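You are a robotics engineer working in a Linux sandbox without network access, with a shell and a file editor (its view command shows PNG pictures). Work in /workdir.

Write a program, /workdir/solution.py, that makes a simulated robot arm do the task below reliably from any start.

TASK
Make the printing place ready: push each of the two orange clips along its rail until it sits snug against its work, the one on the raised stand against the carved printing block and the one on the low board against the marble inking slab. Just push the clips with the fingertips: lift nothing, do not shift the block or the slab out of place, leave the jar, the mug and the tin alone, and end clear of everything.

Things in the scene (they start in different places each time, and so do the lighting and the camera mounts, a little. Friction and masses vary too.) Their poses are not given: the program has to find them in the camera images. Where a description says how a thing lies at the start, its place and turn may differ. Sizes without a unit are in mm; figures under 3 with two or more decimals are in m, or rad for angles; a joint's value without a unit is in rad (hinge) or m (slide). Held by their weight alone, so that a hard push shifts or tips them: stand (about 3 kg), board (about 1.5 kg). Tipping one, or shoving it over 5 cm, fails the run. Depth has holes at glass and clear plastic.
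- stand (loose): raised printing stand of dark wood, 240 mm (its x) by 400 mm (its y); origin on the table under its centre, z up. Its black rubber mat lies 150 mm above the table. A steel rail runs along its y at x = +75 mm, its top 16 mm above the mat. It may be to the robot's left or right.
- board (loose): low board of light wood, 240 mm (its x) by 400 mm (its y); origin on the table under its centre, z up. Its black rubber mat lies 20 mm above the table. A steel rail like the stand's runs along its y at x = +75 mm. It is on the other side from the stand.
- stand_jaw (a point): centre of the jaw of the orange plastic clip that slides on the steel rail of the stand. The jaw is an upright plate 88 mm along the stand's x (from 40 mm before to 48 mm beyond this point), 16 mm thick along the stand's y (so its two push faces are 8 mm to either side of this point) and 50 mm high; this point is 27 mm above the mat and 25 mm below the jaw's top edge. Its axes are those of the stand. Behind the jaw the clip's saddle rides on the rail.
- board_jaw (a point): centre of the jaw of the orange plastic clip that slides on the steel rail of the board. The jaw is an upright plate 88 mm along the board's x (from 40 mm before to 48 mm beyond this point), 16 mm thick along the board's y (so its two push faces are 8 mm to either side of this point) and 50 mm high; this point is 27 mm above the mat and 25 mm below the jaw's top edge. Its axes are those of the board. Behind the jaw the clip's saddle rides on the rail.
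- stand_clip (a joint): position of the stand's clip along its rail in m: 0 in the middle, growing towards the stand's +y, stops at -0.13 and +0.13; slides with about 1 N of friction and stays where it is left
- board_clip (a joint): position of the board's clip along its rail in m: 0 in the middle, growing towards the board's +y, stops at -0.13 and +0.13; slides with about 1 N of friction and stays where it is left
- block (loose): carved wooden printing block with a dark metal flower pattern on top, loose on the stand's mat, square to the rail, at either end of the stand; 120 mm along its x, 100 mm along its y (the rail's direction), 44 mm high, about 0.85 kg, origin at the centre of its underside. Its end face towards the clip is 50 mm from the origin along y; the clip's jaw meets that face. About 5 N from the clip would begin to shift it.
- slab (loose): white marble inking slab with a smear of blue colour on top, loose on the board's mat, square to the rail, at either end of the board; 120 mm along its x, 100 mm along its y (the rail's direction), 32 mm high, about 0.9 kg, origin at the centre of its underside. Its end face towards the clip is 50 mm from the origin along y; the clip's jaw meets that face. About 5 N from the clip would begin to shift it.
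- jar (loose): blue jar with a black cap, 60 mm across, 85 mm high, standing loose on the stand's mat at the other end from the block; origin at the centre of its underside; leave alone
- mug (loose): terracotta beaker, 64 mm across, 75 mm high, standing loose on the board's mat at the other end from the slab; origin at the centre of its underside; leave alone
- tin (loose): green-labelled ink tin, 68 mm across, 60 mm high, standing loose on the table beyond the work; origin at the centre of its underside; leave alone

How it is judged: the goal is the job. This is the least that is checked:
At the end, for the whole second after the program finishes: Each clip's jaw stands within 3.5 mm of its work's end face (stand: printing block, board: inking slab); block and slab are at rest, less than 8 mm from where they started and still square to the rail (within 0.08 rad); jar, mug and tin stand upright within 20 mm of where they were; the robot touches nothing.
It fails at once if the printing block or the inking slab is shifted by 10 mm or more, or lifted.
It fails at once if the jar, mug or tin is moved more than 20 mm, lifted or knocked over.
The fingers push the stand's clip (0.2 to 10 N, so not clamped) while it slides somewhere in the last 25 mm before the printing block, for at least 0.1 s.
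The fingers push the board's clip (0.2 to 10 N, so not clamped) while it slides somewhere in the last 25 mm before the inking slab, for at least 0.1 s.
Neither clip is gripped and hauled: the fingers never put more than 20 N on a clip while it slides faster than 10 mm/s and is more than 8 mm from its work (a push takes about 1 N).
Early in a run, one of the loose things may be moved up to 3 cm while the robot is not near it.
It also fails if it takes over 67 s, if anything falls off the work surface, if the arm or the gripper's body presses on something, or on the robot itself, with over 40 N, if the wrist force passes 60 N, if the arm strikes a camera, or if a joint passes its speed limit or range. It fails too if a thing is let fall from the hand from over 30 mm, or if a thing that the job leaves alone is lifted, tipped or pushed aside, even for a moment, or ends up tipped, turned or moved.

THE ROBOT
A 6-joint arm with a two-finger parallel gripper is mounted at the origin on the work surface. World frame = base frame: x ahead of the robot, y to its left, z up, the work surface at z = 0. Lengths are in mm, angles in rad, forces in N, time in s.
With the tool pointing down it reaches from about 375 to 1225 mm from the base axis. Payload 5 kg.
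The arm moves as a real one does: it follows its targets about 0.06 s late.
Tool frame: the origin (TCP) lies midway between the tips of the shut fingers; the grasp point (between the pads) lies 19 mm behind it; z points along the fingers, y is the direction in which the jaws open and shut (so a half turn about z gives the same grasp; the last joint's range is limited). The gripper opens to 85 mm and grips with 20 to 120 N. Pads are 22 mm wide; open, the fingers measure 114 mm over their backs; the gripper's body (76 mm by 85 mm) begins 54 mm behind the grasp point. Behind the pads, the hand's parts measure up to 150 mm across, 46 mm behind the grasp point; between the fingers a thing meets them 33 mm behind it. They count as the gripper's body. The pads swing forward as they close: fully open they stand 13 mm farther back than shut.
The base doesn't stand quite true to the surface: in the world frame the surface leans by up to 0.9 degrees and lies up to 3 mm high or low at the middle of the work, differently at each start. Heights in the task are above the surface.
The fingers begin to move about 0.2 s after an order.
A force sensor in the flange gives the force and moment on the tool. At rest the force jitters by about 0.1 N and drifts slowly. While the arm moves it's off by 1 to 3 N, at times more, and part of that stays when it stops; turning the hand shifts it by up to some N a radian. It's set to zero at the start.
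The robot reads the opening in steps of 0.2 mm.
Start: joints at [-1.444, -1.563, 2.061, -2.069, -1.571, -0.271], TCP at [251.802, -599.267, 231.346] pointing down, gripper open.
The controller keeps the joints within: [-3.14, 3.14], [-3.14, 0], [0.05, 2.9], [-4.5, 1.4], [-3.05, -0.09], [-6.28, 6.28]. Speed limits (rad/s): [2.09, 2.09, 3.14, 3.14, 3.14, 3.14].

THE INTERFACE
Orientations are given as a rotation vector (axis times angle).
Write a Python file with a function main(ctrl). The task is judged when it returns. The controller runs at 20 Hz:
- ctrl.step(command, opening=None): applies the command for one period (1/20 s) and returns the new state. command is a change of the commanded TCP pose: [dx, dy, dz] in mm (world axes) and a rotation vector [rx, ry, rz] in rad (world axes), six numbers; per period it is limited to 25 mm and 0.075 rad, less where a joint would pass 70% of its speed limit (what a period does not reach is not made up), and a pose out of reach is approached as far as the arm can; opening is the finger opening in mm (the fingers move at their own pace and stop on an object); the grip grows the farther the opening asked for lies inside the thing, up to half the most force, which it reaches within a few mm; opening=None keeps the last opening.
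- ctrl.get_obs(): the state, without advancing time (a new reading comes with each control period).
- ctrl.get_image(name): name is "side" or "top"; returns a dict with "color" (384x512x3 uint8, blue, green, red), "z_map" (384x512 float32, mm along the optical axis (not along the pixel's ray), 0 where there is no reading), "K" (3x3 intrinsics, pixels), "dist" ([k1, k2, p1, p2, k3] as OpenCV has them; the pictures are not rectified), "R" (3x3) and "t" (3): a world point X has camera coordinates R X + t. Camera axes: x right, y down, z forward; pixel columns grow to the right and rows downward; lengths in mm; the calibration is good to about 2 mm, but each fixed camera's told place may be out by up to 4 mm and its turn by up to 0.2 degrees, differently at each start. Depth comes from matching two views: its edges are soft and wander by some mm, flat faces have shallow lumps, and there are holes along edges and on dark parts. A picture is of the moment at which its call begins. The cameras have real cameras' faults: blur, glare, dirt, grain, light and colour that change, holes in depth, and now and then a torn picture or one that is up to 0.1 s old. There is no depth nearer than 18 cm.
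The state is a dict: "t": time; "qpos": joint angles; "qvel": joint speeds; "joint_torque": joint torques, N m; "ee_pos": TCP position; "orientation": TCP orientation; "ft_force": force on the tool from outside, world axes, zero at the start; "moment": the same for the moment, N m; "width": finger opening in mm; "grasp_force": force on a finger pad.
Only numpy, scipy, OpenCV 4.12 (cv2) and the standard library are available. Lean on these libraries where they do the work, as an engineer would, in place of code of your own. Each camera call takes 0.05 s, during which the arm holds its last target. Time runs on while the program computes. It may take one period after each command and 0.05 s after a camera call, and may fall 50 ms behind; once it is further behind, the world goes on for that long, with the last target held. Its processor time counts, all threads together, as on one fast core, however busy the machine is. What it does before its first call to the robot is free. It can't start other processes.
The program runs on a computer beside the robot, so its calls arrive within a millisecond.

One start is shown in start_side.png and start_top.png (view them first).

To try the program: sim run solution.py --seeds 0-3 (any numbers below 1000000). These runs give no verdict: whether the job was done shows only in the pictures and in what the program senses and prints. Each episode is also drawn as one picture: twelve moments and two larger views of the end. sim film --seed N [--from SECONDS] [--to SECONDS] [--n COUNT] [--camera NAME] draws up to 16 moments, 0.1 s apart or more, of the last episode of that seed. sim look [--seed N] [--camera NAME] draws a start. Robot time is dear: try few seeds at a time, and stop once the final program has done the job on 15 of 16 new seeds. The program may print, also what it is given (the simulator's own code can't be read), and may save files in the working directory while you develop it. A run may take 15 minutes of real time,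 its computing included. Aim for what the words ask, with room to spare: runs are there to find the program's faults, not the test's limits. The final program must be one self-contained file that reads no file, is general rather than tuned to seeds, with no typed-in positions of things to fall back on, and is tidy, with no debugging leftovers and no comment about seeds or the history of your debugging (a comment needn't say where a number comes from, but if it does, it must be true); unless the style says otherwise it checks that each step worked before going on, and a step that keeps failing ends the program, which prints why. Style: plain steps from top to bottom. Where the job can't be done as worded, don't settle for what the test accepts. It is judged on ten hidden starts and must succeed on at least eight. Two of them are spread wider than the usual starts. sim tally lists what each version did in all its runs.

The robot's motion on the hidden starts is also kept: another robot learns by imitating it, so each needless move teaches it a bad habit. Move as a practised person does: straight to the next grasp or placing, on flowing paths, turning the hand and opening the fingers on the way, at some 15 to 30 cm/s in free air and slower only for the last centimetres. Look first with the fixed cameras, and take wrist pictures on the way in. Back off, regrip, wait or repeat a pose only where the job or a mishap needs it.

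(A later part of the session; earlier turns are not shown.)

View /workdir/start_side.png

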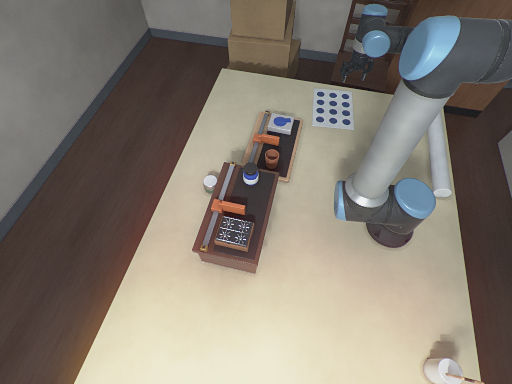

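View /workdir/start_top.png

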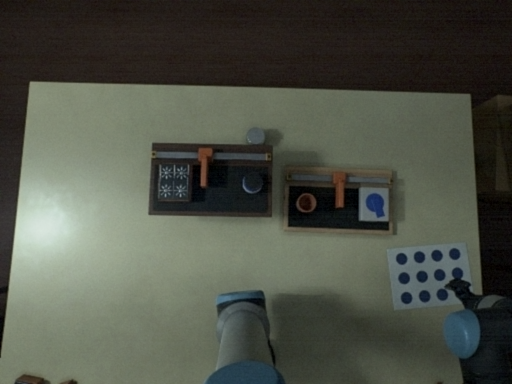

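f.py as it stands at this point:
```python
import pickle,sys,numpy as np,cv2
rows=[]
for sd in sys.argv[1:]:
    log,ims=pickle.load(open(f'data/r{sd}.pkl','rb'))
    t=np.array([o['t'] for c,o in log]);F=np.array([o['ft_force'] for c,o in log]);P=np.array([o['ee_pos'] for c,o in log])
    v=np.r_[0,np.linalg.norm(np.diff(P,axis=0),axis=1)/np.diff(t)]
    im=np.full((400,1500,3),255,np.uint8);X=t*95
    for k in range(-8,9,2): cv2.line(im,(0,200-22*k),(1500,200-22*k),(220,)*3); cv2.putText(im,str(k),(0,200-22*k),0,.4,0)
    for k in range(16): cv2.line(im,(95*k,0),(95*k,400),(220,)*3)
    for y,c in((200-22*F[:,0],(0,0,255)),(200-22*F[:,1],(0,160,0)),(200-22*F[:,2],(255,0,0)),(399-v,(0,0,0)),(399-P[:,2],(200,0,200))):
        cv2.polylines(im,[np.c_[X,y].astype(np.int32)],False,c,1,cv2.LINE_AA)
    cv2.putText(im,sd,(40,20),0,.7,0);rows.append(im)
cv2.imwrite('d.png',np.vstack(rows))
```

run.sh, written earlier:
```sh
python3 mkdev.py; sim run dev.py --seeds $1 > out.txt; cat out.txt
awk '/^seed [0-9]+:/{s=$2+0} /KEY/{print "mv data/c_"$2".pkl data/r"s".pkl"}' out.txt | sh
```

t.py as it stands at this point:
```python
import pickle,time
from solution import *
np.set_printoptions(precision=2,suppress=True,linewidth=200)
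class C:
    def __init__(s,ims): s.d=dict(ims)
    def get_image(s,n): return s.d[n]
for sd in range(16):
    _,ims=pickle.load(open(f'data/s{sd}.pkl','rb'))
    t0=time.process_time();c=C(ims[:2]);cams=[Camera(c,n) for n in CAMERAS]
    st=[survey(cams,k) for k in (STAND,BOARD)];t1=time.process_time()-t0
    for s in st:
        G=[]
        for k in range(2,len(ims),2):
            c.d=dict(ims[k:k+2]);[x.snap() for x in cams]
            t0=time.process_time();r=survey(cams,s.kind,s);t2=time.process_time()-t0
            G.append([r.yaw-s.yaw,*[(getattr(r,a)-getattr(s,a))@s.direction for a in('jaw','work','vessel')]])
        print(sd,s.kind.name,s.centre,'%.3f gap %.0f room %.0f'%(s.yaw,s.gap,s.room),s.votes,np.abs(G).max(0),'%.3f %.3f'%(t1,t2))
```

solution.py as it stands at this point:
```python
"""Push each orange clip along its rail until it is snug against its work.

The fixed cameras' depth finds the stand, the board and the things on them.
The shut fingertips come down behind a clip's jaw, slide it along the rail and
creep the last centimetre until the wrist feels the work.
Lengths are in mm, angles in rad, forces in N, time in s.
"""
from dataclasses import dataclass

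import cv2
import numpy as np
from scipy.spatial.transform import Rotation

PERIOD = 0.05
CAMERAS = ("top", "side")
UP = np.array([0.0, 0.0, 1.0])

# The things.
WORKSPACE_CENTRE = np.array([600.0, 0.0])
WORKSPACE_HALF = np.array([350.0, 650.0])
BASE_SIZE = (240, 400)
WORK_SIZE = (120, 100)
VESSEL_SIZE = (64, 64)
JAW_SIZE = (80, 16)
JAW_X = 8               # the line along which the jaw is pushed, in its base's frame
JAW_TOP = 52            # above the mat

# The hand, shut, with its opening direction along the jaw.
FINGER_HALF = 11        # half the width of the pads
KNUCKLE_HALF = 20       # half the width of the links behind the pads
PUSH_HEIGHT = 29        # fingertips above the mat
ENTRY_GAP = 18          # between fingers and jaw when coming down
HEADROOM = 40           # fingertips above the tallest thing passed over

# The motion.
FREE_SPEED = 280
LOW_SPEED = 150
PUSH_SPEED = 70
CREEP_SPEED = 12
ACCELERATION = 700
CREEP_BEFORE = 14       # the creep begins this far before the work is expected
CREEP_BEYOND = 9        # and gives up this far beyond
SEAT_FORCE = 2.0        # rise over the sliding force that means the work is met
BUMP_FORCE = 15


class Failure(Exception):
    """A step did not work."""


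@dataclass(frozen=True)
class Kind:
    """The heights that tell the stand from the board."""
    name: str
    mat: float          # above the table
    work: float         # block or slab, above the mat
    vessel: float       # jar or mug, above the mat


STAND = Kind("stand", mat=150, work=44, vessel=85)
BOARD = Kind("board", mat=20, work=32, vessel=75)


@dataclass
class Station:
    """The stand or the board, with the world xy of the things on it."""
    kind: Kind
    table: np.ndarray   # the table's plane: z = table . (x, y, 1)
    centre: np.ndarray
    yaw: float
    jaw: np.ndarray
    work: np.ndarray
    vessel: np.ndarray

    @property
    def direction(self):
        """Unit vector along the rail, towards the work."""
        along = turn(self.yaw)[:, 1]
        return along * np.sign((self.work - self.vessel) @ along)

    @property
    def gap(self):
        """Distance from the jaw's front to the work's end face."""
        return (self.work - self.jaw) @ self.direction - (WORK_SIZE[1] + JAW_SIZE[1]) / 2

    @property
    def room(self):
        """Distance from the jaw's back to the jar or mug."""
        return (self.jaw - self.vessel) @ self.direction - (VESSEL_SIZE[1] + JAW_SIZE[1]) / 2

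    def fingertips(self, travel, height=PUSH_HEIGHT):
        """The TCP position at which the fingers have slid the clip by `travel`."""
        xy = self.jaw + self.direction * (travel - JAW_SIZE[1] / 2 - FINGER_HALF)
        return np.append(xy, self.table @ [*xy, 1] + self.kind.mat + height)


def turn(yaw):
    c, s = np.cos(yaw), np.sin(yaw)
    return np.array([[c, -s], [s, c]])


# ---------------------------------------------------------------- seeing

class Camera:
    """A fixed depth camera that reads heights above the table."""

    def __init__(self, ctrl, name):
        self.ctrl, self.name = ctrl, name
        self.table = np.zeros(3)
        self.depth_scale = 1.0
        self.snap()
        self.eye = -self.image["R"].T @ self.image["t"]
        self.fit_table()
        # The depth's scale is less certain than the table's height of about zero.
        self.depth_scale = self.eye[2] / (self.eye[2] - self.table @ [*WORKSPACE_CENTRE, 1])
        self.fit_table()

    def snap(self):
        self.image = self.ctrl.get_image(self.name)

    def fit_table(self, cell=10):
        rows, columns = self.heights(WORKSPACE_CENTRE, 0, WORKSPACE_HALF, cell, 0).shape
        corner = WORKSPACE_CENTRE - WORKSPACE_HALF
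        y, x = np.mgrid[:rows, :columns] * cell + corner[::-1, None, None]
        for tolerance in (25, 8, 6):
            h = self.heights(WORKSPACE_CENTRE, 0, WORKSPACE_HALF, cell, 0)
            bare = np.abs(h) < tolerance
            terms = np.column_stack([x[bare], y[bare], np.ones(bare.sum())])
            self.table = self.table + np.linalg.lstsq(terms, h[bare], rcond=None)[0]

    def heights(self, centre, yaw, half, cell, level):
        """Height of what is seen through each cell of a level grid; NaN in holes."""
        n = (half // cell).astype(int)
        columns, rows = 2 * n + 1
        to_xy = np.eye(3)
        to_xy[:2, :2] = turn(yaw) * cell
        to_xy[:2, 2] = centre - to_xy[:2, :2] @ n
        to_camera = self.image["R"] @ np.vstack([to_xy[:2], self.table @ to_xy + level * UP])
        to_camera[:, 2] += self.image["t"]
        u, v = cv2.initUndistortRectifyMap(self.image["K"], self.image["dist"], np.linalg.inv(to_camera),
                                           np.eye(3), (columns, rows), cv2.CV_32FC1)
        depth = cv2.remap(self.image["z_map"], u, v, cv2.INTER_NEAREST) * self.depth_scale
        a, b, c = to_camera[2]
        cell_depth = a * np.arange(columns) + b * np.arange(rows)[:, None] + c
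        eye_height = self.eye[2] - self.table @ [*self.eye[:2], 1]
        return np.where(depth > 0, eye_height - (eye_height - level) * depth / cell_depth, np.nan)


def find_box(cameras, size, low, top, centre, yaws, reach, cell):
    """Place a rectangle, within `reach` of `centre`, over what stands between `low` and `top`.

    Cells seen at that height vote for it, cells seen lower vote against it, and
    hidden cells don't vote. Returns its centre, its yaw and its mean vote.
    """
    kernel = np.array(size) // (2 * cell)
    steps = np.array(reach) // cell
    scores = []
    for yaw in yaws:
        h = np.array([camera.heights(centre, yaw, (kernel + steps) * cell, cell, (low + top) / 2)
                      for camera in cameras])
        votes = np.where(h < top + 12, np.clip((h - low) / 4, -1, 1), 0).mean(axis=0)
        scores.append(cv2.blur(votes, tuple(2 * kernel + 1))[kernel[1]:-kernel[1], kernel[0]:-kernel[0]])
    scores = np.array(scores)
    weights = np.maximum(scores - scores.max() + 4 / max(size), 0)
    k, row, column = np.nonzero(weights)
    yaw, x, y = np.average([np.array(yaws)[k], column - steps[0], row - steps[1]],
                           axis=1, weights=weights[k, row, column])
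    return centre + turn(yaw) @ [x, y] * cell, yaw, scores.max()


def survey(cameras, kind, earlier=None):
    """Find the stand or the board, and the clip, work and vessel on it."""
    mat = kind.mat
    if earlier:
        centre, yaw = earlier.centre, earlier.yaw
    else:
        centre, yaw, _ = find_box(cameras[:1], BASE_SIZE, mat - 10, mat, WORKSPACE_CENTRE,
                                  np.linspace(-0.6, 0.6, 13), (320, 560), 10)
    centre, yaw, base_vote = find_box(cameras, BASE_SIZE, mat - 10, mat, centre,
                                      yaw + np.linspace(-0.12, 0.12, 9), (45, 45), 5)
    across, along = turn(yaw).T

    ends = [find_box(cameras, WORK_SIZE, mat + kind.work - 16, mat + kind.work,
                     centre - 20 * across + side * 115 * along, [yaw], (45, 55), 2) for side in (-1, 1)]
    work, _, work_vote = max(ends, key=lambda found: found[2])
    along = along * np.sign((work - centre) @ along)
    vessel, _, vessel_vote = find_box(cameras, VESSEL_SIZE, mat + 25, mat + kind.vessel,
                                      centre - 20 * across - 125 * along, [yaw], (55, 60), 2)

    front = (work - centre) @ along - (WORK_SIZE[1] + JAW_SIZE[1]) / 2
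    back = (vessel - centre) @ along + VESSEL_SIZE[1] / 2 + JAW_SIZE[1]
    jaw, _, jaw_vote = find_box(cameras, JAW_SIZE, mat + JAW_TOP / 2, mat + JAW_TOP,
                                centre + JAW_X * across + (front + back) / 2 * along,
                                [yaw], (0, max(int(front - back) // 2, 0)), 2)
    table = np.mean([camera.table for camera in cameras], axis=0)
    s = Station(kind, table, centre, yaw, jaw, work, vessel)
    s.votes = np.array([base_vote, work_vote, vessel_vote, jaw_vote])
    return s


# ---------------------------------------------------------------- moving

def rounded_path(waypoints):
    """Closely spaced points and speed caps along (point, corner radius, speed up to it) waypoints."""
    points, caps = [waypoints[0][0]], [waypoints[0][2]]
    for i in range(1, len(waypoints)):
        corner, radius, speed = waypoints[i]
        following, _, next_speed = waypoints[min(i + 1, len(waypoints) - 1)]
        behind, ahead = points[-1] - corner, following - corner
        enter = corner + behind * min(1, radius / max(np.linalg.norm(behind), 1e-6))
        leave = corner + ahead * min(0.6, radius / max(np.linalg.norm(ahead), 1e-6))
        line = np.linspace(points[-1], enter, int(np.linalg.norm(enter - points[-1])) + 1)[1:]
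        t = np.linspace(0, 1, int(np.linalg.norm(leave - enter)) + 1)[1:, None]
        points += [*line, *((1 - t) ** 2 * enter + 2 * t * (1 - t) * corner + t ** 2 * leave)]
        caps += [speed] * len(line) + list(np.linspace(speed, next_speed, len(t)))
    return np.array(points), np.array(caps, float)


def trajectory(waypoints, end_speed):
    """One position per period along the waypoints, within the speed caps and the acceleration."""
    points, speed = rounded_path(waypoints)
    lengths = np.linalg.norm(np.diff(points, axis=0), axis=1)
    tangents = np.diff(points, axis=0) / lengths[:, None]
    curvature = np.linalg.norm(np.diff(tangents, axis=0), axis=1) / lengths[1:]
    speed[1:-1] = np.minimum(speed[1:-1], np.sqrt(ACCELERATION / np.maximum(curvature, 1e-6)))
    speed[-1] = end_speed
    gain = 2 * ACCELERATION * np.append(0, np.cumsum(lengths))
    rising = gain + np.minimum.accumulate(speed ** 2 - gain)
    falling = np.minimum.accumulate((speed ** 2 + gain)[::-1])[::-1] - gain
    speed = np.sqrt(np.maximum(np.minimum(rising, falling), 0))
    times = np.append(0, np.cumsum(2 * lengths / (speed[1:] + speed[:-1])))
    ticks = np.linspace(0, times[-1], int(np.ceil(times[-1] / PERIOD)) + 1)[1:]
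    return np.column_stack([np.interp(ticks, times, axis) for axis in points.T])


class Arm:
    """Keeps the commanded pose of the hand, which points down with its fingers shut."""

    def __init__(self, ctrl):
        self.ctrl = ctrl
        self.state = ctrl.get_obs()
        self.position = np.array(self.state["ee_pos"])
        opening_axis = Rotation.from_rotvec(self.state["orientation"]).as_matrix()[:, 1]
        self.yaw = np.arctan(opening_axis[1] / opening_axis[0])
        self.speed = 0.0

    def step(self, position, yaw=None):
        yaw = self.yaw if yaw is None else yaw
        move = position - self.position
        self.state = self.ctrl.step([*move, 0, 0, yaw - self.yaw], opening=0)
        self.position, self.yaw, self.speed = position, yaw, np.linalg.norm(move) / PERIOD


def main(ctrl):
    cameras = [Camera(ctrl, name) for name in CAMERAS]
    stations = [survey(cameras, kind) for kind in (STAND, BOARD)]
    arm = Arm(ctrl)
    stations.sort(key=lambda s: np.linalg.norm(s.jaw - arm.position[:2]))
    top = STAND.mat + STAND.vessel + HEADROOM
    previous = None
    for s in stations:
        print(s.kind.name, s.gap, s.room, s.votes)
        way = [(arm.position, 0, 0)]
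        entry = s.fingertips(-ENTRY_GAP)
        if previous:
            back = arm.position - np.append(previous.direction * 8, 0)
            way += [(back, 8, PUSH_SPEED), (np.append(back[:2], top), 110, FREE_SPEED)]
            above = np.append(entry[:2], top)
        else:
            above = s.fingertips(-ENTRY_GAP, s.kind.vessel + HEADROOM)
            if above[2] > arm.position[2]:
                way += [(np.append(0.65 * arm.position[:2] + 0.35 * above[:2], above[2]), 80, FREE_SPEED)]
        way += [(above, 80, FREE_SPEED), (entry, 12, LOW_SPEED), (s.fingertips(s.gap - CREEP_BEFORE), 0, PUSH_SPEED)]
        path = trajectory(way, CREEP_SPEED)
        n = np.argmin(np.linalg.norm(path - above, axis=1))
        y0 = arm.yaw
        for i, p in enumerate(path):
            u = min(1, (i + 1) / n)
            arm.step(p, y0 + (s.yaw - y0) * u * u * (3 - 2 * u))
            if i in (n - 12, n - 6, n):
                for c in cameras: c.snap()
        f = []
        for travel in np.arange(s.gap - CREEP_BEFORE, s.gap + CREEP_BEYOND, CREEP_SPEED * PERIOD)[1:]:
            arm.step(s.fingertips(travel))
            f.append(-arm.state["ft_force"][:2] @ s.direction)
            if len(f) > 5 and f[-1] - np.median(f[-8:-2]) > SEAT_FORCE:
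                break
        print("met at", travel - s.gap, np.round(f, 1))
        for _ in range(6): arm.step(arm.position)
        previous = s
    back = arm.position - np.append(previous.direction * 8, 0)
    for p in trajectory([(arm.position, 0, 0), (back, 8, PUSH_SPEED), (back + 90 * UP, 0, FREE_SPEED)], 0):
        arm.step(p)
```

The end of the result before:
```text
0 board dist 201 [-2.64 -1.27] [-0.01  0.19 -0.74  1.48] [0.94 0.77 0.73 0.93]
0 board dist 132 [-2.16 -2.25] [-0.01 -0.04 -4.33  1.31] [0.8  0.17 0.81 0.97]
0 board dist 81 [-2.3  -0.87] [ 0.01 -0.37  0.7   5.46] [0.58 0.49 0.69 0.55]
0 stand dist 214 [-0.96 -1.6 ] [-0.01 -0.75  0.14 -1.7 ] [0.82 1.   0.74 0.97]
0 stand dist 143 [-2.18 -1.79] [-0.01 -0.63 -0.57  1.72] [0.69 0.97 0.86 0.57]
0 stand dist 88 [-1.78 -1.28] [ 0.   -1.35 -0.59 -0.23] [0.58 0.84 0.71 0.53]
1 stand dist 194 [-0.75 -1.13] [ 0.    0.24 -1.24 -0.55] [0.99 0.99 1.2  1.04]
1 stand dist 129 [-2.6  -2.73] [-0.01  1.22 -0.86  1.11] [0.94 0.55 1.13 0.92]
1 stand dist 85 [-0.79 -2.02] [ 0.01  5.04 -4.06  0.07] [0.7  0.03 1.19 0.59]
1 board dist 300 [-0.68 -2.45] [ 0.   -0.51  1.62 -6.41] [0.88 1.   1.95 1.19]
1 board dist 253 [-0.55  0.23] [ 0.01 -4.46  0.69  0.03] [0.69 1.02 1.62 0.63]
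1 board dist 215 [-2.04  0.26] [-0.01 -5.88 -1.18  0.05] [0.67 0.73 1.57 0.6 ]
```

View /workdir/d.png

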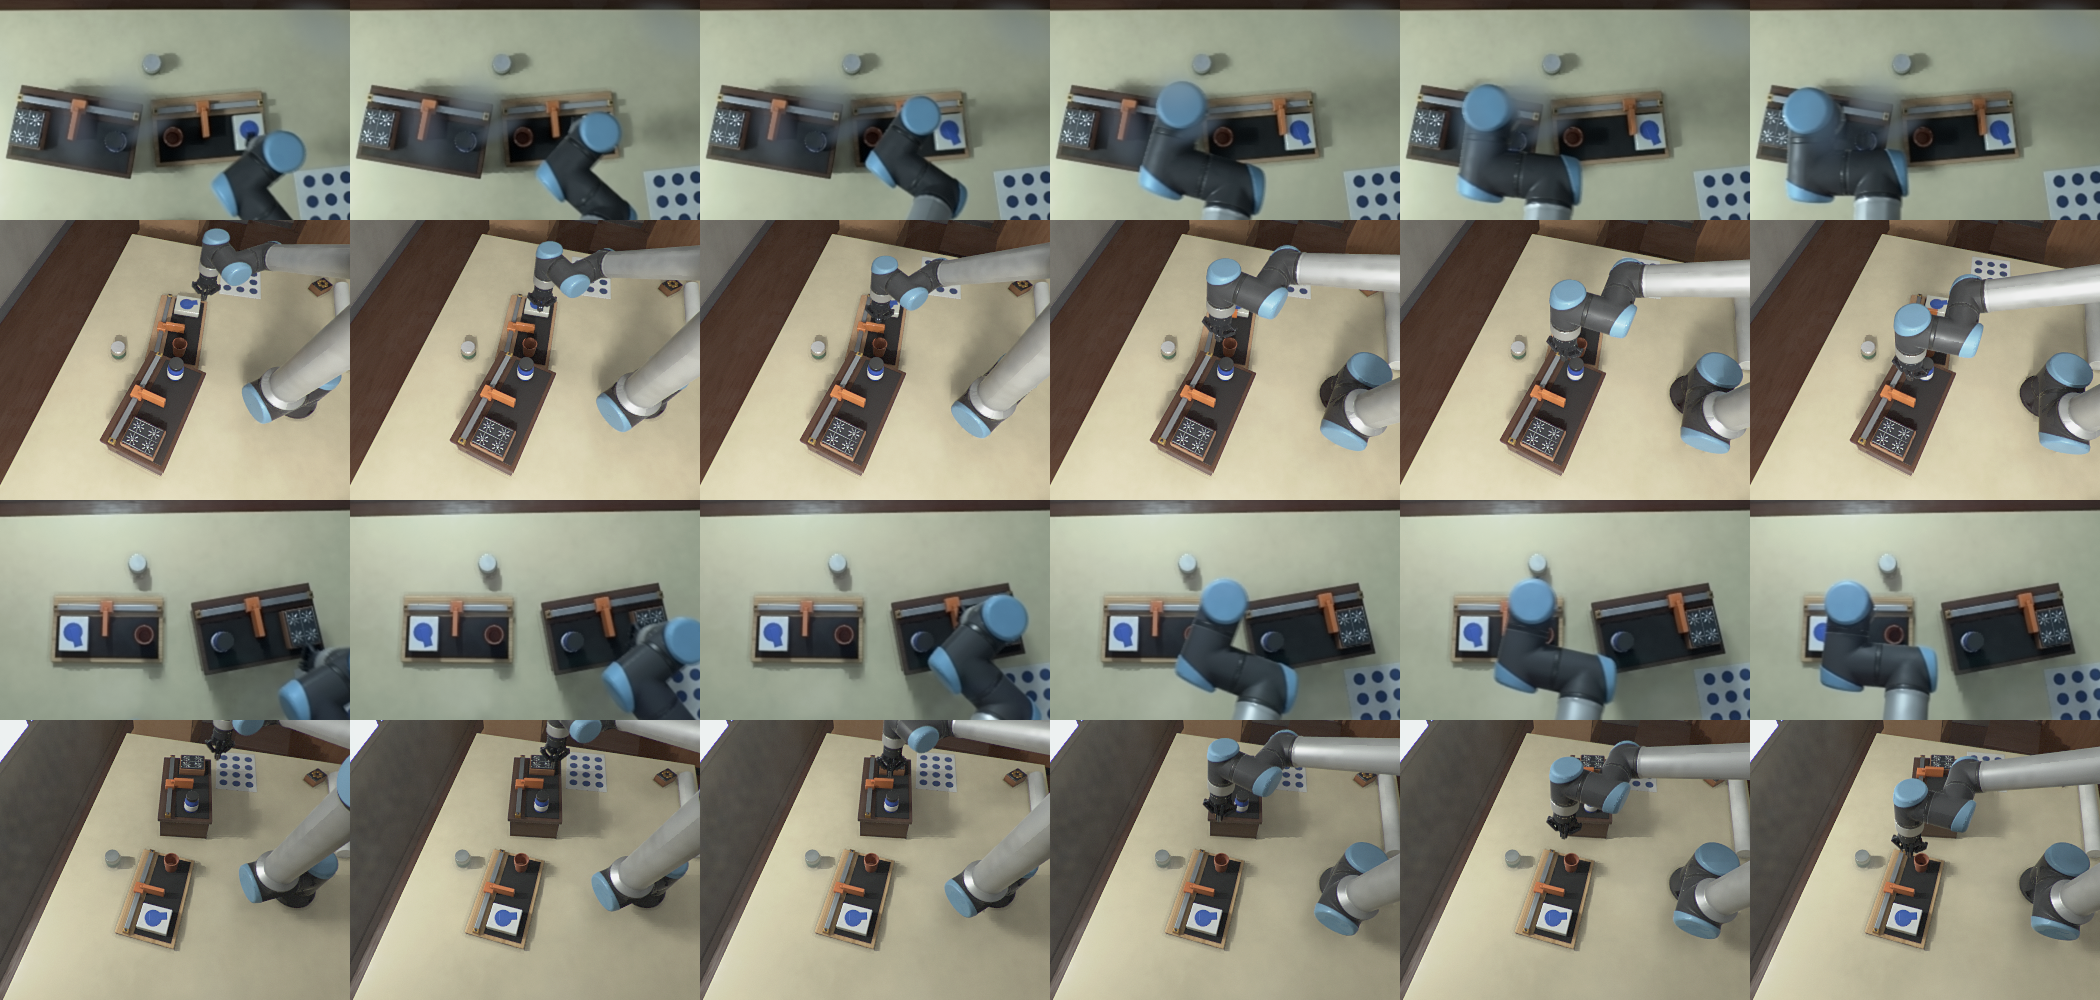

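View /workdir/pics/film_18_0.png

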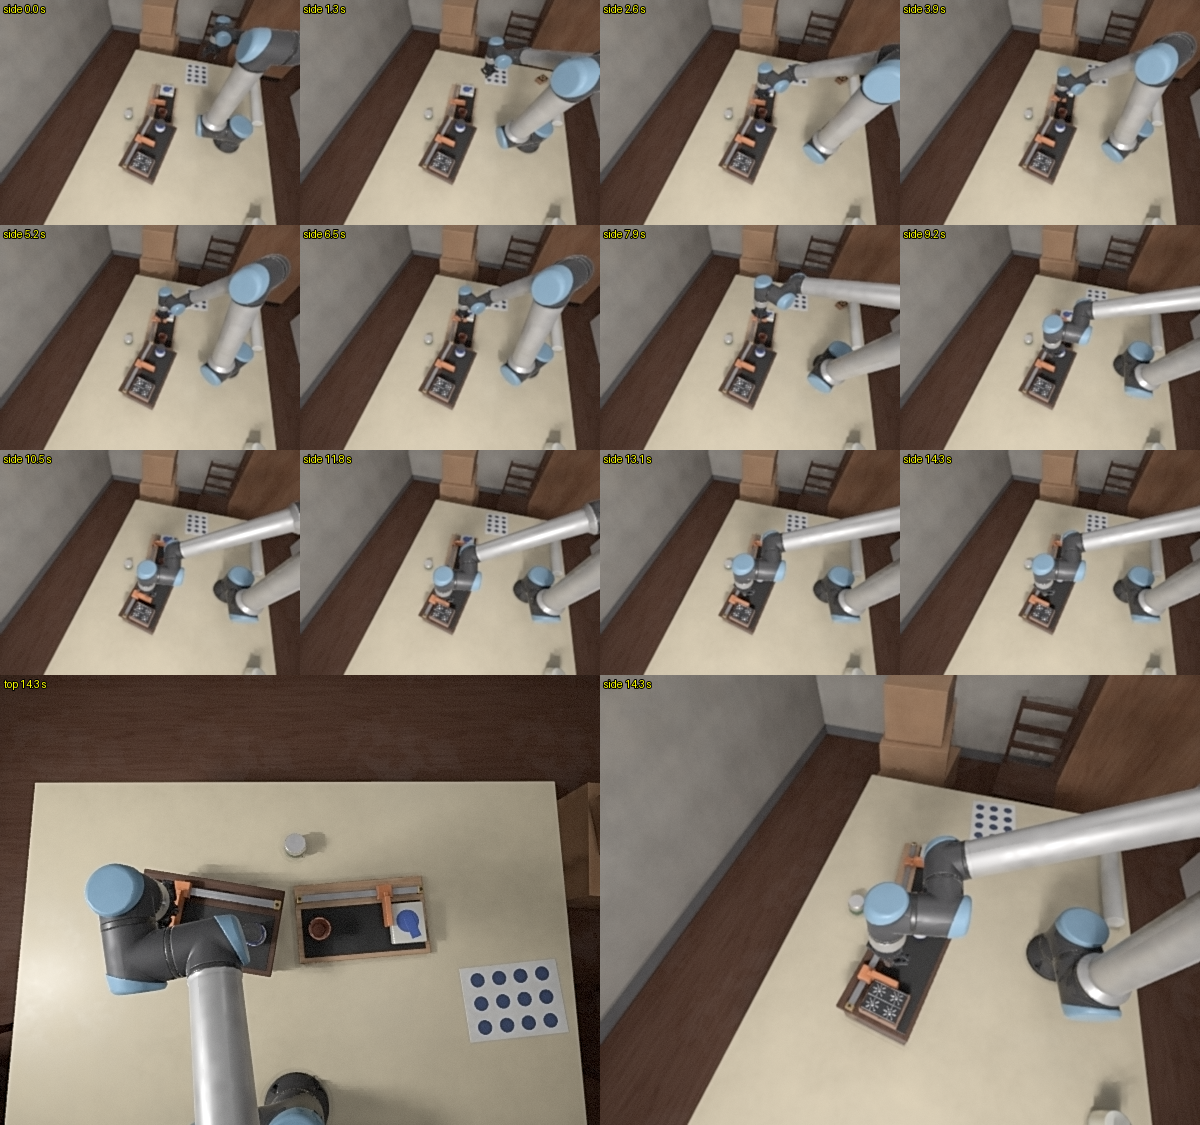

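```bash
cd /workdir; cat > edit.py <<'E'
s=open('solution.py').read()
def rep(a,b):
    global s
    assert s.count(a)==1,a
    s=s.replace(a,b)
a=s.index('# The hand, shut'); b=s.index('class Failure')
s=s[:a]+'''# The hand, shut, with its opening direction along the jaw.
SHUT = 2                # opening at which the pads don't yet press on each other
FINGER_HALF = 11        # half the width of the pads
KNUCKLE_HALF = 20       # half the width allowed for the links behind the pads
PUSH_HEIGHT = 29        # fingertips above the mat
ENTRY_GAP = 18          # between fingers and jaw when coming down, where there is room
LEAD_IN = 8             # the way down curves this far into the push
HEADROOM = 40           # fingertips above the jar or mug when passing over
TRANSIT_HEIGHT = 275    # clears the jar on the stand by the headroom

# The motion.
FREE_SPEED = 280
PUSH_SPEED = 70
CREEP_SPEED = 15
ACCELERATION = 700
BEND = 110              # corners in free air are rounded from this far
LOOK_DISTANCE = 220     # the second look is taken before the hand hides the things
MOVED = 6               # a thing seen this far from its earlier place has been moved
FEEL_RANGE = 15         # the work is felt for within this distance of where it was seen
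SEAT_FORCE = 2.0        # rise over the sliding force that means the work is met
NOISE_PER_SPEED = 0.02  # the force reading gets noisier with speed
BUMP_FORCE = 10
ATTEMPTS = 3


'''+s[b:]
rep('''    @property
    def room(self):
        """Distance from the jaw's back to the jar or mug."""
        return (self.jaw - self.vessel) @ self.direction - (VESSEL_SIZE[1] + JAW_SIZE[1]) / 2
''','''    @property
    def entry_gap(self):
        """How far behind the jaw the fingers come down, sharing the room with the jar or mug."""
        room = (self.jaw - self.vessel) @ self.direction - (VESSEL_SIZE[1] + JAW_SIZE[1]) / 2
        return min(ENTRY_GAP, (room - FINGER_HALF - KNUCKLE_HALF) / 2)
''')
rep('''        return np.append(xy, self.table @ [*xy, 1] + self.kind.mat + height)
''','''        return np.append(xy, self.table @ [*xy, 1] + self.kind.mat + height)

    def push_speed(self, travel):
        """Brisk at first, slowing to a creep where the work may be met."""
        return np.clip(CREEP_SPEED + 6 * (self.gap - FEEL_RANGE - travel), CREEP_SPEED, PUSH_SPEED)
''')
rep('centre, yaws, reach, cell):','centre, yaws, reach, cell, hollow=False):')
rep('''cells seen lower vote against it, and
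    hidden cells don't vote. Returns''','''cells seen lower vote against it (unless the
    thing may be hollow), and hidden cells don't vote. Returns''')
rep('np.clip((h - low) / 4, -1, 1)','np.clip((h - low) / 4, 0 if hollow else -1, 1)')
rep('[yaw], (55, 60), 2)','[yaw], (55, 60), 2, hollow=True)')
a=s.index('    table = np.mean([camera.table')
s=s[:a]+'''
    for name, vote, least in (("outline", base_vote, 0.25), ("work", work_vote, 0.3),
                              ("jar or mug", vessel_vote, 0.15), ("clip", jaw_vote, 0.3)):
        if vote < least:
            raise Failure(f"the {kind.name}'s {name} can't be seen")
    table = np.mean([camera.table for camera in cameras], axis=0)
    return Station(kind, table, centre, yaw, jaw, work, vessel)


def first_look(ctrl):
    """Returns the cameras and the two stations."""
    for _ in range(ATTEMPTS):
        try:
            cameras = [Camera(ctrl, name) for name in CAMERAS]
            return cameras, [survey(cameras, kind) for kind in (STAND, BOARD)]
        except Failure as failure:
            reason = failure
    raise reason


def second_look(cameras, station):
    """The station as it is now, if the latest pictures show that something on it has moved."""
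    try:
        now = survey(cameras, station.kind, station)
    except Failure as failure:
        print(f"keeping the earlier look: {failure}")
        return station
    shifts = [now.jaw - station.jaw, now.work - station.work, now.vessel - station.vessel]
    return now if np.linalg.norm(shifts, axis=1).max() > MOVED else station


# ---------------------------------------------------------------- moving

def rounded_path(waypoints):
    """Points about 1 mm apart along the waypoints, with the corners rounded."""
    points = [waypoints[0]]
    for corner, following in zip(waypoints[1:], [*waypoints[2:], waypoints[-1]]):
        behind, ahead = points[-1] - corner, following - corner
        enter = corner + behind * BEND / max(np.linalg.norm(behind), BEND)
        leave = corner + ahead * BEND / max(np.linalg.norm(ahead), BEND / 0.6)
        t = np.linspace(0, 1, int(np.linalg.norm(leave - enter)) + 1)[1:, None]
        points.extend(np.linspace(points[-1], enter, int(np.linalg.norm(enter - points[-1])) + 1)[1:])
        points.extend((1 - t) ** 2 * enter + 2 * t * (1 - t) * corner + t ** 2 * leave)
    return np.array(points)


def trajectory(waypoints, end_speed=0.0):
    """One position per period along the waypoints, from rest, easing off towards the end."""
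    points = rounded_path(waypoints)
    lengths = np.linalg.norm(np.diff(points, axis=0), axis=1)
    distance = np.append(0, np.cumsum(lengths))
    tangents = np.diff(points, axis=0) / lengths[:, None]
    curvature = np.linalg.norm(np.diff(tangents, axis=0), axis=1) / lengths[1:]

    speed = np.minimum(FREE_SPEED, PUSH_SPEED + 2.5 * (distance[-1] - distance))
    speed[1:-1] = np.minimum(speed[1:-1], np.sqrt(ACCELERATION / np.maximum(curvature, 1e-6)))
    speed[0], speed[-1] = 0, end_speed
    gain = 2 * ACCELERATION * distance
    rising = np.minimum.accumulate(speed ** 2 - gain) + gain
    falling = np.minimum.accumulate((speed ** 2 + gain)[::-1])[::-1] - gain
    speed = np.sqrt(np.maximum(np.minimum(rising, falling), 0))

    times = np.append(0, np.cumsum(2 * lengths / (speed[1:] + speed[:-1])))
    ticks = np.linspace(0, times[-1], int(np.ceil(times[-1] / PERIOD)) + 1)[1:]
    return np.column_stack([np.interp(ticks, times, axis) for axis in points.T])


def ease(count, start, end):
    """A column of `count` weights that rise smoothly from 0 to 1 between two indices."""
    u = np.clip((np.arange(count) - start) / max(end - start, 1), 0, 1)[:, None]
    return u * u * (3 - 2 * u)


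class Arm:
    """Drives the hand, pointing down with its fingers shut, by poses (x, y, z, yaw)."""

    def __init__(self, ctrl):
        self.ctrl = ctrl
        self.state = ctrl.get_obs()
        opening_axis = Rotation.from_rotvec(self.state["orientation"]).as_matrix()[:, 1]
        self.pose = np.append(self.state["ee_pos"], np.arctan(opening_axis[1] / opening_axis[0]))
        self.forces = [self.state["ft_force"]]

    @property
    def position(self):
        return np.array(self.state["ee_pos"])

    def step(self, pose):
        dx, dy, dz, dyaw = pose - self.pose
        self.state = self.ctrl.step([dx, dy, dz, 0, 0, dyaw], opening=SHUT)
        self.pose = pose.copy()
        self.forces.append(self.state["ft_force"])

    def move(self, waypoints):
        for point in trajectory([self.position, *waypoints]):
            self.step(np.append(point, self.pose[3]))

    def force_rise(self):
        """The newest force less the recent level, which leaves out the sensor's drift."""
        return self.forces[-1] - np.median(self.forces[-9:-1], axis=0)


# ---------------------------------------------------------------- the job

def way_in(arm, station):
    """Waypoints from the start to above the place where the fingers come down."""
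    above = station.fingertips(-station.entry_gap, station.kind.vessel + HEADROOM)
    if above[2] < arm.position[2]:
        return [above]
    return [np.append(0.65 * arm.position[:2] + 0.35 * above[:2], above[2]), above]


def way_out(arm, station, height):
    """Waypoints that let go of the clip and rise to `height`."""
    free = arm.position - np.append(station.direction, 0) * min(12, station.entry_gap) + 8 * UP
    return [free, np.append(free[:2], height)]


def way_over(station):
    """The waypoint at transit height above the place where the fingers come down."""
    return [np.append(station.fingertips(-station.entry_gap)[:2], TRANSIT_HEIGHT)]


def approach(arm, cameras, station, route):
    """Follow the route and come down behind the jaw, looking again on the way.

    Returns the station as last seen, and whether the hand came down freely.
    """
    entry = station.fingertips(-station.entry_gap)
    lead = LEAD_IN - station.entry_gap
    path = trajectory([arm.position, *route, entry, station.fingertips(lead)], station.push_speed(lead))
    distance = np.linalg.norm(path[:, :2] - entry[:2], axis=1)
    look, over = np.argmax(distance < LOOK_DISTANCE), np.argmax(distance < 15)
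    poses = np.hstack([path, arm.pose[3] + (station.yaw - arm.pose[3]) * ease(len(path), 0, over)])

    for pose in poses[:look]:
        arm.step(pose)
    for camera in cameras:
        # A picture holds the target for a period; leading by half a step keeps the hand flowing.
        arm.step(poses[look:look + 2].mean(axis=0))
        camera.snap()
        arm.step(poses[look + 2])
        look += 3
    station = second_look(cameras, station)
    end = np.append(station.fingertips(LEAD_IN - station.entry_gap), station.yaw)
    poses += (end - poses[-1]) * ease(len(poses), look, over)

    for pose in poses[look:over]:
        arm.step(pose)
    if station.entry_gap < 3:
        raise Failure(f"there is no room for the fingers behind the {station.kind.name}'s clip")
    if arm.state["width"] > SHUT + 10:
        raise Failure("the fingers did not shut")
    for pose in poses[over:]:
        arm.step(pose)
        if np.linalg.norm(arm.force_rise()) > BUMP_FORCE:
            return station, False
    return station, True


def push(arm, station):
    """Slide the clip until it stops. Returns what went wrong, or None if it stopped at its work."""
    travel = LEAD_IN - station.entry_gap
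    while travel < station.gap + FEEL_RANGE:
        speed = station.push_speed(travel)
        travel += speed * PERIOD
        arm.step(np.append(station.fingertips(travel), station.yaw))
        if -arm.force_rise()[:2] @ station.direction > SEAT_FORCE + NOISE_PER_SPEED * speed:
            short = (station.fingertips(station.gap) - arm.position)[:2] @ station.direction
            if short > FEEL_RANGE:
                return f"it stopped {short:.0f} mm short of its work"
            print(f"{station.kind.name}: the clip met its work {-short:+.1f} mm from where that was seen")
            return None
    return "its work was not felt"


def seat_clip(arm, cameras, station, route):
    """Push one clip home; after a mishap, stand aside, look and try again."""
    for attempt in range(1, ATTEMPTS + 1):
        station, came_down = approach(arm, cameras, station, route)
        mishap = push(arm, station) if came_down else "the hand bumped on the way down"
        if not mishap:
            return station
        print(f"{station.kind.name}'s clip, attempt {attempt}: {mishap}")
        route = way_over(station)
        aside = route[0] - [0, LOOK_DISTANCE + 30, 0]
        arm.move([*way_out(arm, station, TRANSIT_HEIGHT), aside])
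    raise Failure(f"the {station.kind.name}'s clip could not be pushed home")


def main(ctrl):
    try:
        cameras, stations = first_look(ctrl)
        arm = Arm(ctrl)
        first, second = sorted(stations, key=lambda s: np.linalg.norm(s.jaw - arm.position[:2]))

        first = seat_clip(arm, cameras, first, way_in(arm, first))
        second = seat_clip(arm, cameras, second, way_out(arm, first, TRANSIT_HEIGHT) + way_over(second))

        arm.move(way_out(arm, second, second.kind.mat + second.kind.vessel + HEADROOM))
        print("both clips are snug against their work")
    except Failure as failure:
        print(f"stopped: {failure}")
'''
open('solution.py','w').write(s)
E
python3 edit.py
cat > mock.py <<'E'
import pickle,numpy as np,cv2,solution as S
R=[]
for sd in range(16):
    _,ims=pickle.load(open(f'data/s{sd}.pkl','rb'))
    class C:
        p=np.array([251.8,-599.3,231.3]);L=[]
        def get_image(s,n): return dict(ims[:2])[n]
        def get_obs(s): return dict(ee_pos=s.p.copy(),orientation=[2.6165,-1.7387,0],ft_force=s.f(),width=2)
        def f(s):
            for t in st:
                d=s.p-t.fingertips(t.gap)
                if np.linalg.norm(d)<3 and d[:2]@t.direction>0: return -6*np.append(t.direction,0)
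            return np.zeros(3)
        def step(s,c,opening=None):
            assert np.linalg.norm(c[:3])<25 and abs(c[5])<.07
            s.p=s.p+c[:3]; s.L.append(s.p); return s.get_obs()
    c=C();cams,st=S.first_look(c);S.main(c);L=np.array(c.L)
    im=np.full((230,650,3),255,np.uint8);px=lambda y,z:(int(y*.55+350),int(210-z*.55))
    for t in st:
        m=t.kind.mat
        for xy,w,h,b in((t.centre,200,m,0),(t.work,50,t.kind.work,m),(t.vessel,32,t.kind.vessel,m),(t.jaw,8,52,m)): cv2.rectangle(im,px(xy[1]-w,b),px(xy[1]+w,b+h),(0,120,200))
    for p in L: cv2.circle(im,px(p[1],p[2]),1,(0,0,0))
    R.append(im)
cv2.imwrite('d.png',np.vstack([np.hstack(R[i:i+2]) for i in range(0,16,2)]))
E
python3 mock.py | sort | uniq -c | grep -v met
```

View /workdir/d.png

```text
     16 both clips are snug against their work
```

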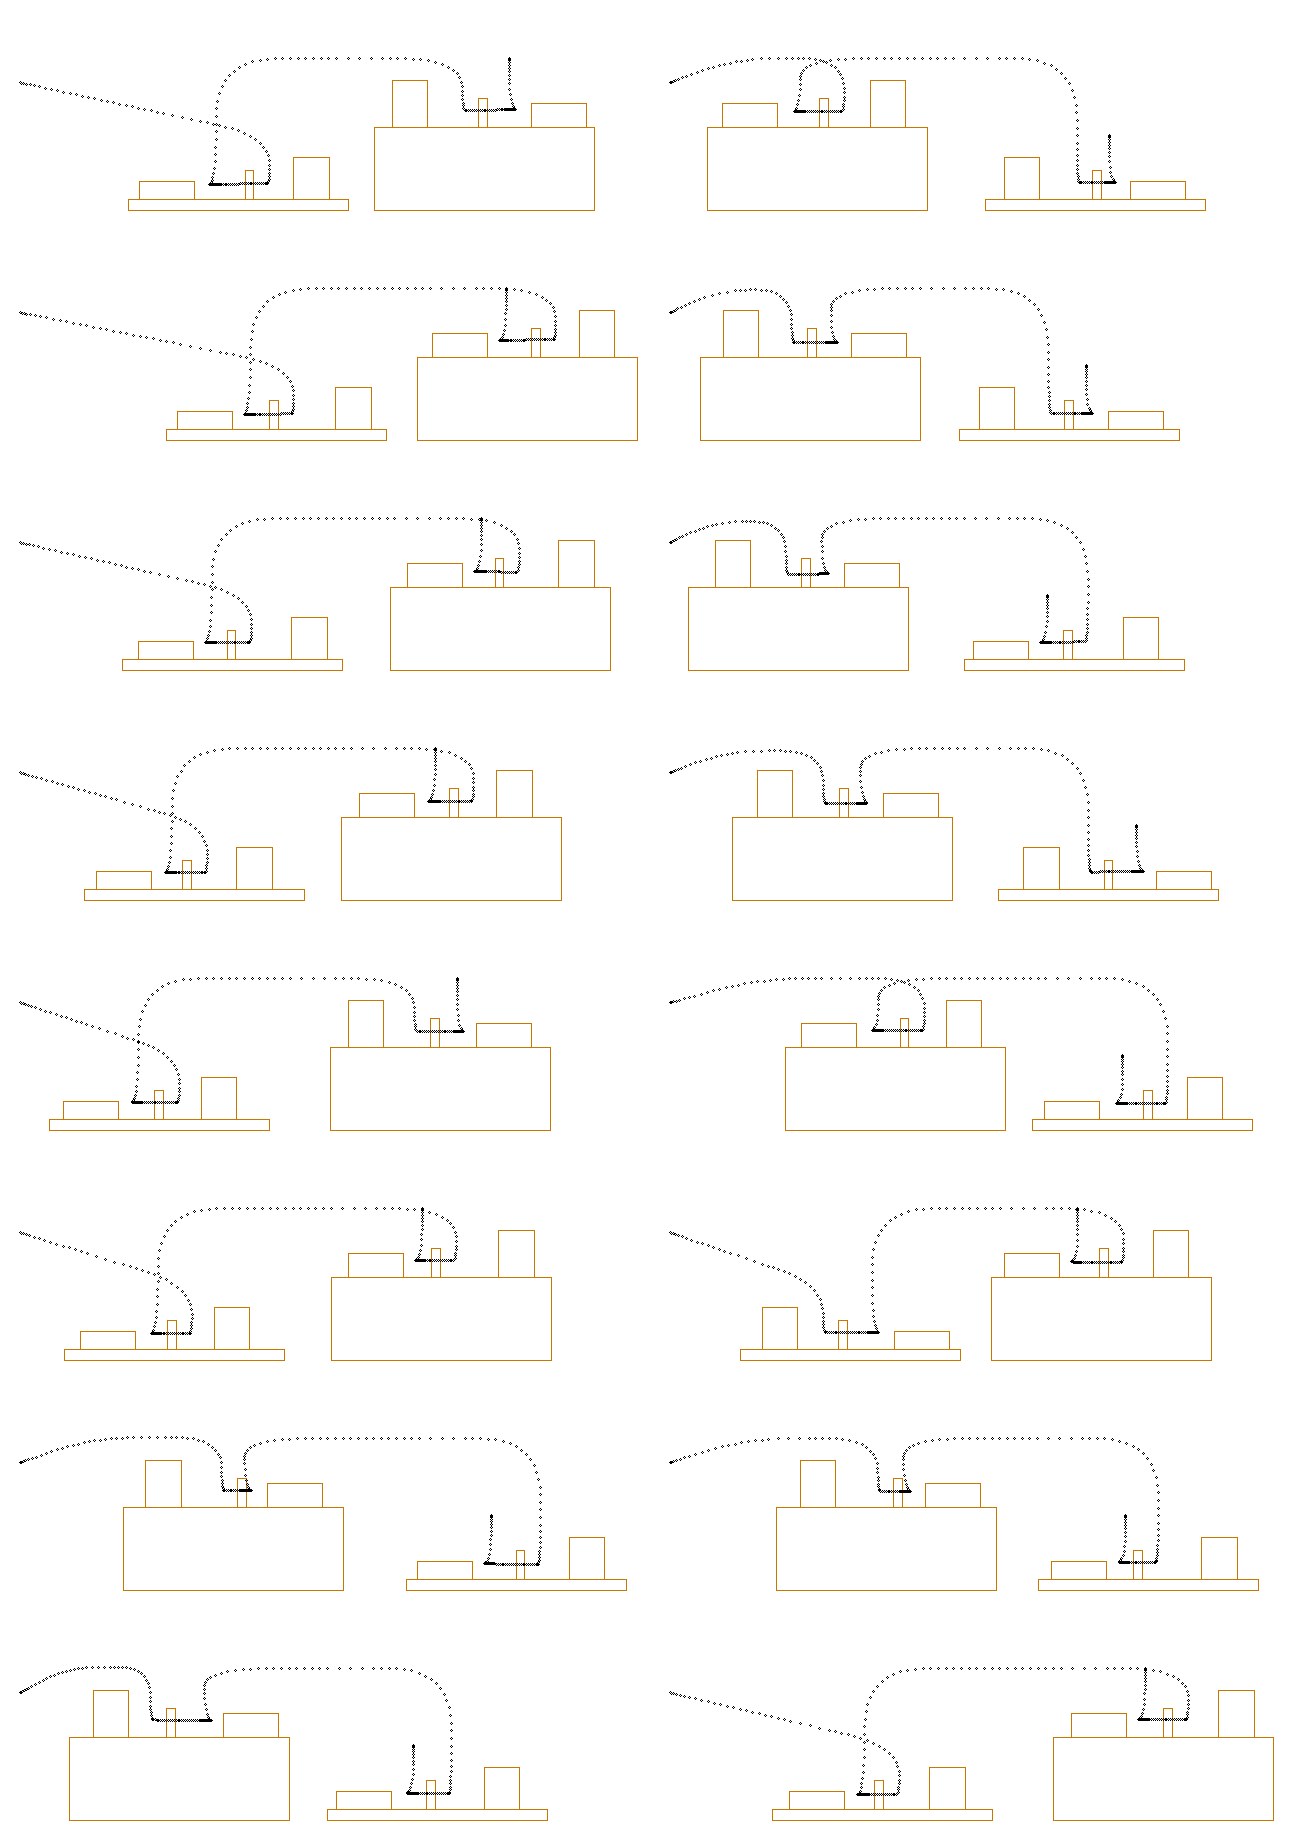

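```bash
cd /workdir; bash run.sh 11-14; python3 f.py 11 12 13 14
cat > st.py <<'E'
import pickle,sys,numpy as np
for sd in sys.argv[1:]:
    log,ims=pickle.load(open(f'data/r{sd}.pkl','rb'))
    t=np.array([o['t'] for c,o in log]);F=np.array([o['ft_force'] for c,o in log]);P=np.array([o['ee_pos'] for c,o in log]);C=np.array([c for c,o in log])
    W=np.array([o['width'] for c,o in log])
    sp=np.linalg.norm(C[:,:3],axis=1)/.05; flat=(np.abs(C[:,2])<.03*sp*.05)&(sp<71)&(sp>14)
    rise=np.array([F[i]-np.median(F[max(i-8,0):max(i,1)],0) for i in range(len(F))])
    d=C[:,:3]/np.maximum(sp[:,None]*.05,1e-9); r=-(rise*d).sum(1)
    ends=[i for i in range(len(t)-1) if flat[i] and not flat[i+1] and sp[i]<16]
    m=flat.copy();m[ends]=False
    print(sd,'shut at',t[np.argmax(W<12)],'grasp',max(o['grasp_force'] for c,o in log),'dts',np.unique(np.round(np.diff(t),2),return_counts=True),'noise fast %.1f creep %.1f'%(r[m&(sp>16)].max(),r[m&(sp<16)].max()),
      'descent %.1f'%np.linalg.norm(rise[(C[:,2]<-.7*sp*.05)],axis=1).max(),
      [('step %.1f'%r[i],'over %.2f'%((P[i:i+4]-P[i-1])@d[i]).max()) for i in ends])
E
python3 st.py 11 12 13 14
```

View /workdir/d.png

```text
seed 11: ran (12.3 s)
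  peaks (forces smoothed over 0.04 s; joint_speed as a share of its limit): {'wrist_N': 7.07, 'joint_speed': 0.42}
  printed:
    board: the clip met its work +1.3 mm from where that was seen
    stand: the clip met its work +1.5 mm from where that was seen
    both clips are snug against their work
    KEY 28524
seed 12: ran (12.65 s)
  peaks (forces smoothed over 0.04 s; joint_speed as a share of its limit): {'wrist_N': 7.01, 'joint_speed': 0.37}
  printed:
    stand: the clip met its work -1.2 mm from where that was seen
    board: the clip met its work +3.9 mm from where that was seen
    both clips are snug against their work
    KEY 1364
seed 13: ran (11.5 s)
  peaks (forces smoothed over 0.04 s; joint_speed as a share of its limit): {'wrist_N': 7.02, 'joint_speed': 0.39}
  printed:
    stand: the clip met its work -1.6 mm from where that was seen
    board: the clip met its work +1.4 mm from where that was seen
    both clips are snug against their work
    KEY 24358
seed 14: ran (12.5 s)
  peaks (forces smoothed over 0.04 s; joint_speed as a share of its limit): {'wrist_N': 7.02, 'joint_speed': 0.3}
  printed:
    stand: the clip met its work -1.4 mm from where that was seen
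    board: the clip met its work +2.0 mm from where that was seen
    both clips are snug against their work
    KEY 4411
seed 11 drawn, picture: /workdir/pics/film_22_11.png
seed 12 drawn, picture: /workdir/pics/film_22_12.png
seed 13 drawn, picture: /workdir/pics/film_22_13.png
seed 14 drawn, picture: /workdir/pics/film_22_14.png
4 run
11 shut at 0.85 grasp 3.0162813258357346 dts (array([0.05, 0.1 ]), array([209,   4])) noise fast 1.6 creep 1.0 descent 2.6 [('step 5.7', 'over 0.80'), ('step 5.7', 'over 0.74')]
12 shut at 0.85 grasp 2.9099630936980247 dts (array([0.05, 0.1 ]), array([216,   4])) noise fast 3.2 creep 0.7 descent 3.2 [('step 4.9', 'over 0.73'), ('step 5.0', 'over 0.73')]
13 shut at 0.85 grasp 3.0674146507226396 dts (array([0.05, 0.1 ]), array([193,   4])) noise fast 1.5 creep 0.9 descent 2.8 [('step 4.5', 'over 0.84'), ('step 5.5', 'over 0.76')]
14 shut at 0.85 grasp 3.0246485117822886 dts (array([0.05, 0.1 ]), array([213,   4])) noise fast 1.6 creep 0.6 descent 3.2 [('step 4.9', 'over 0.76'), ('step 5.0', 'over 0.73')]
```

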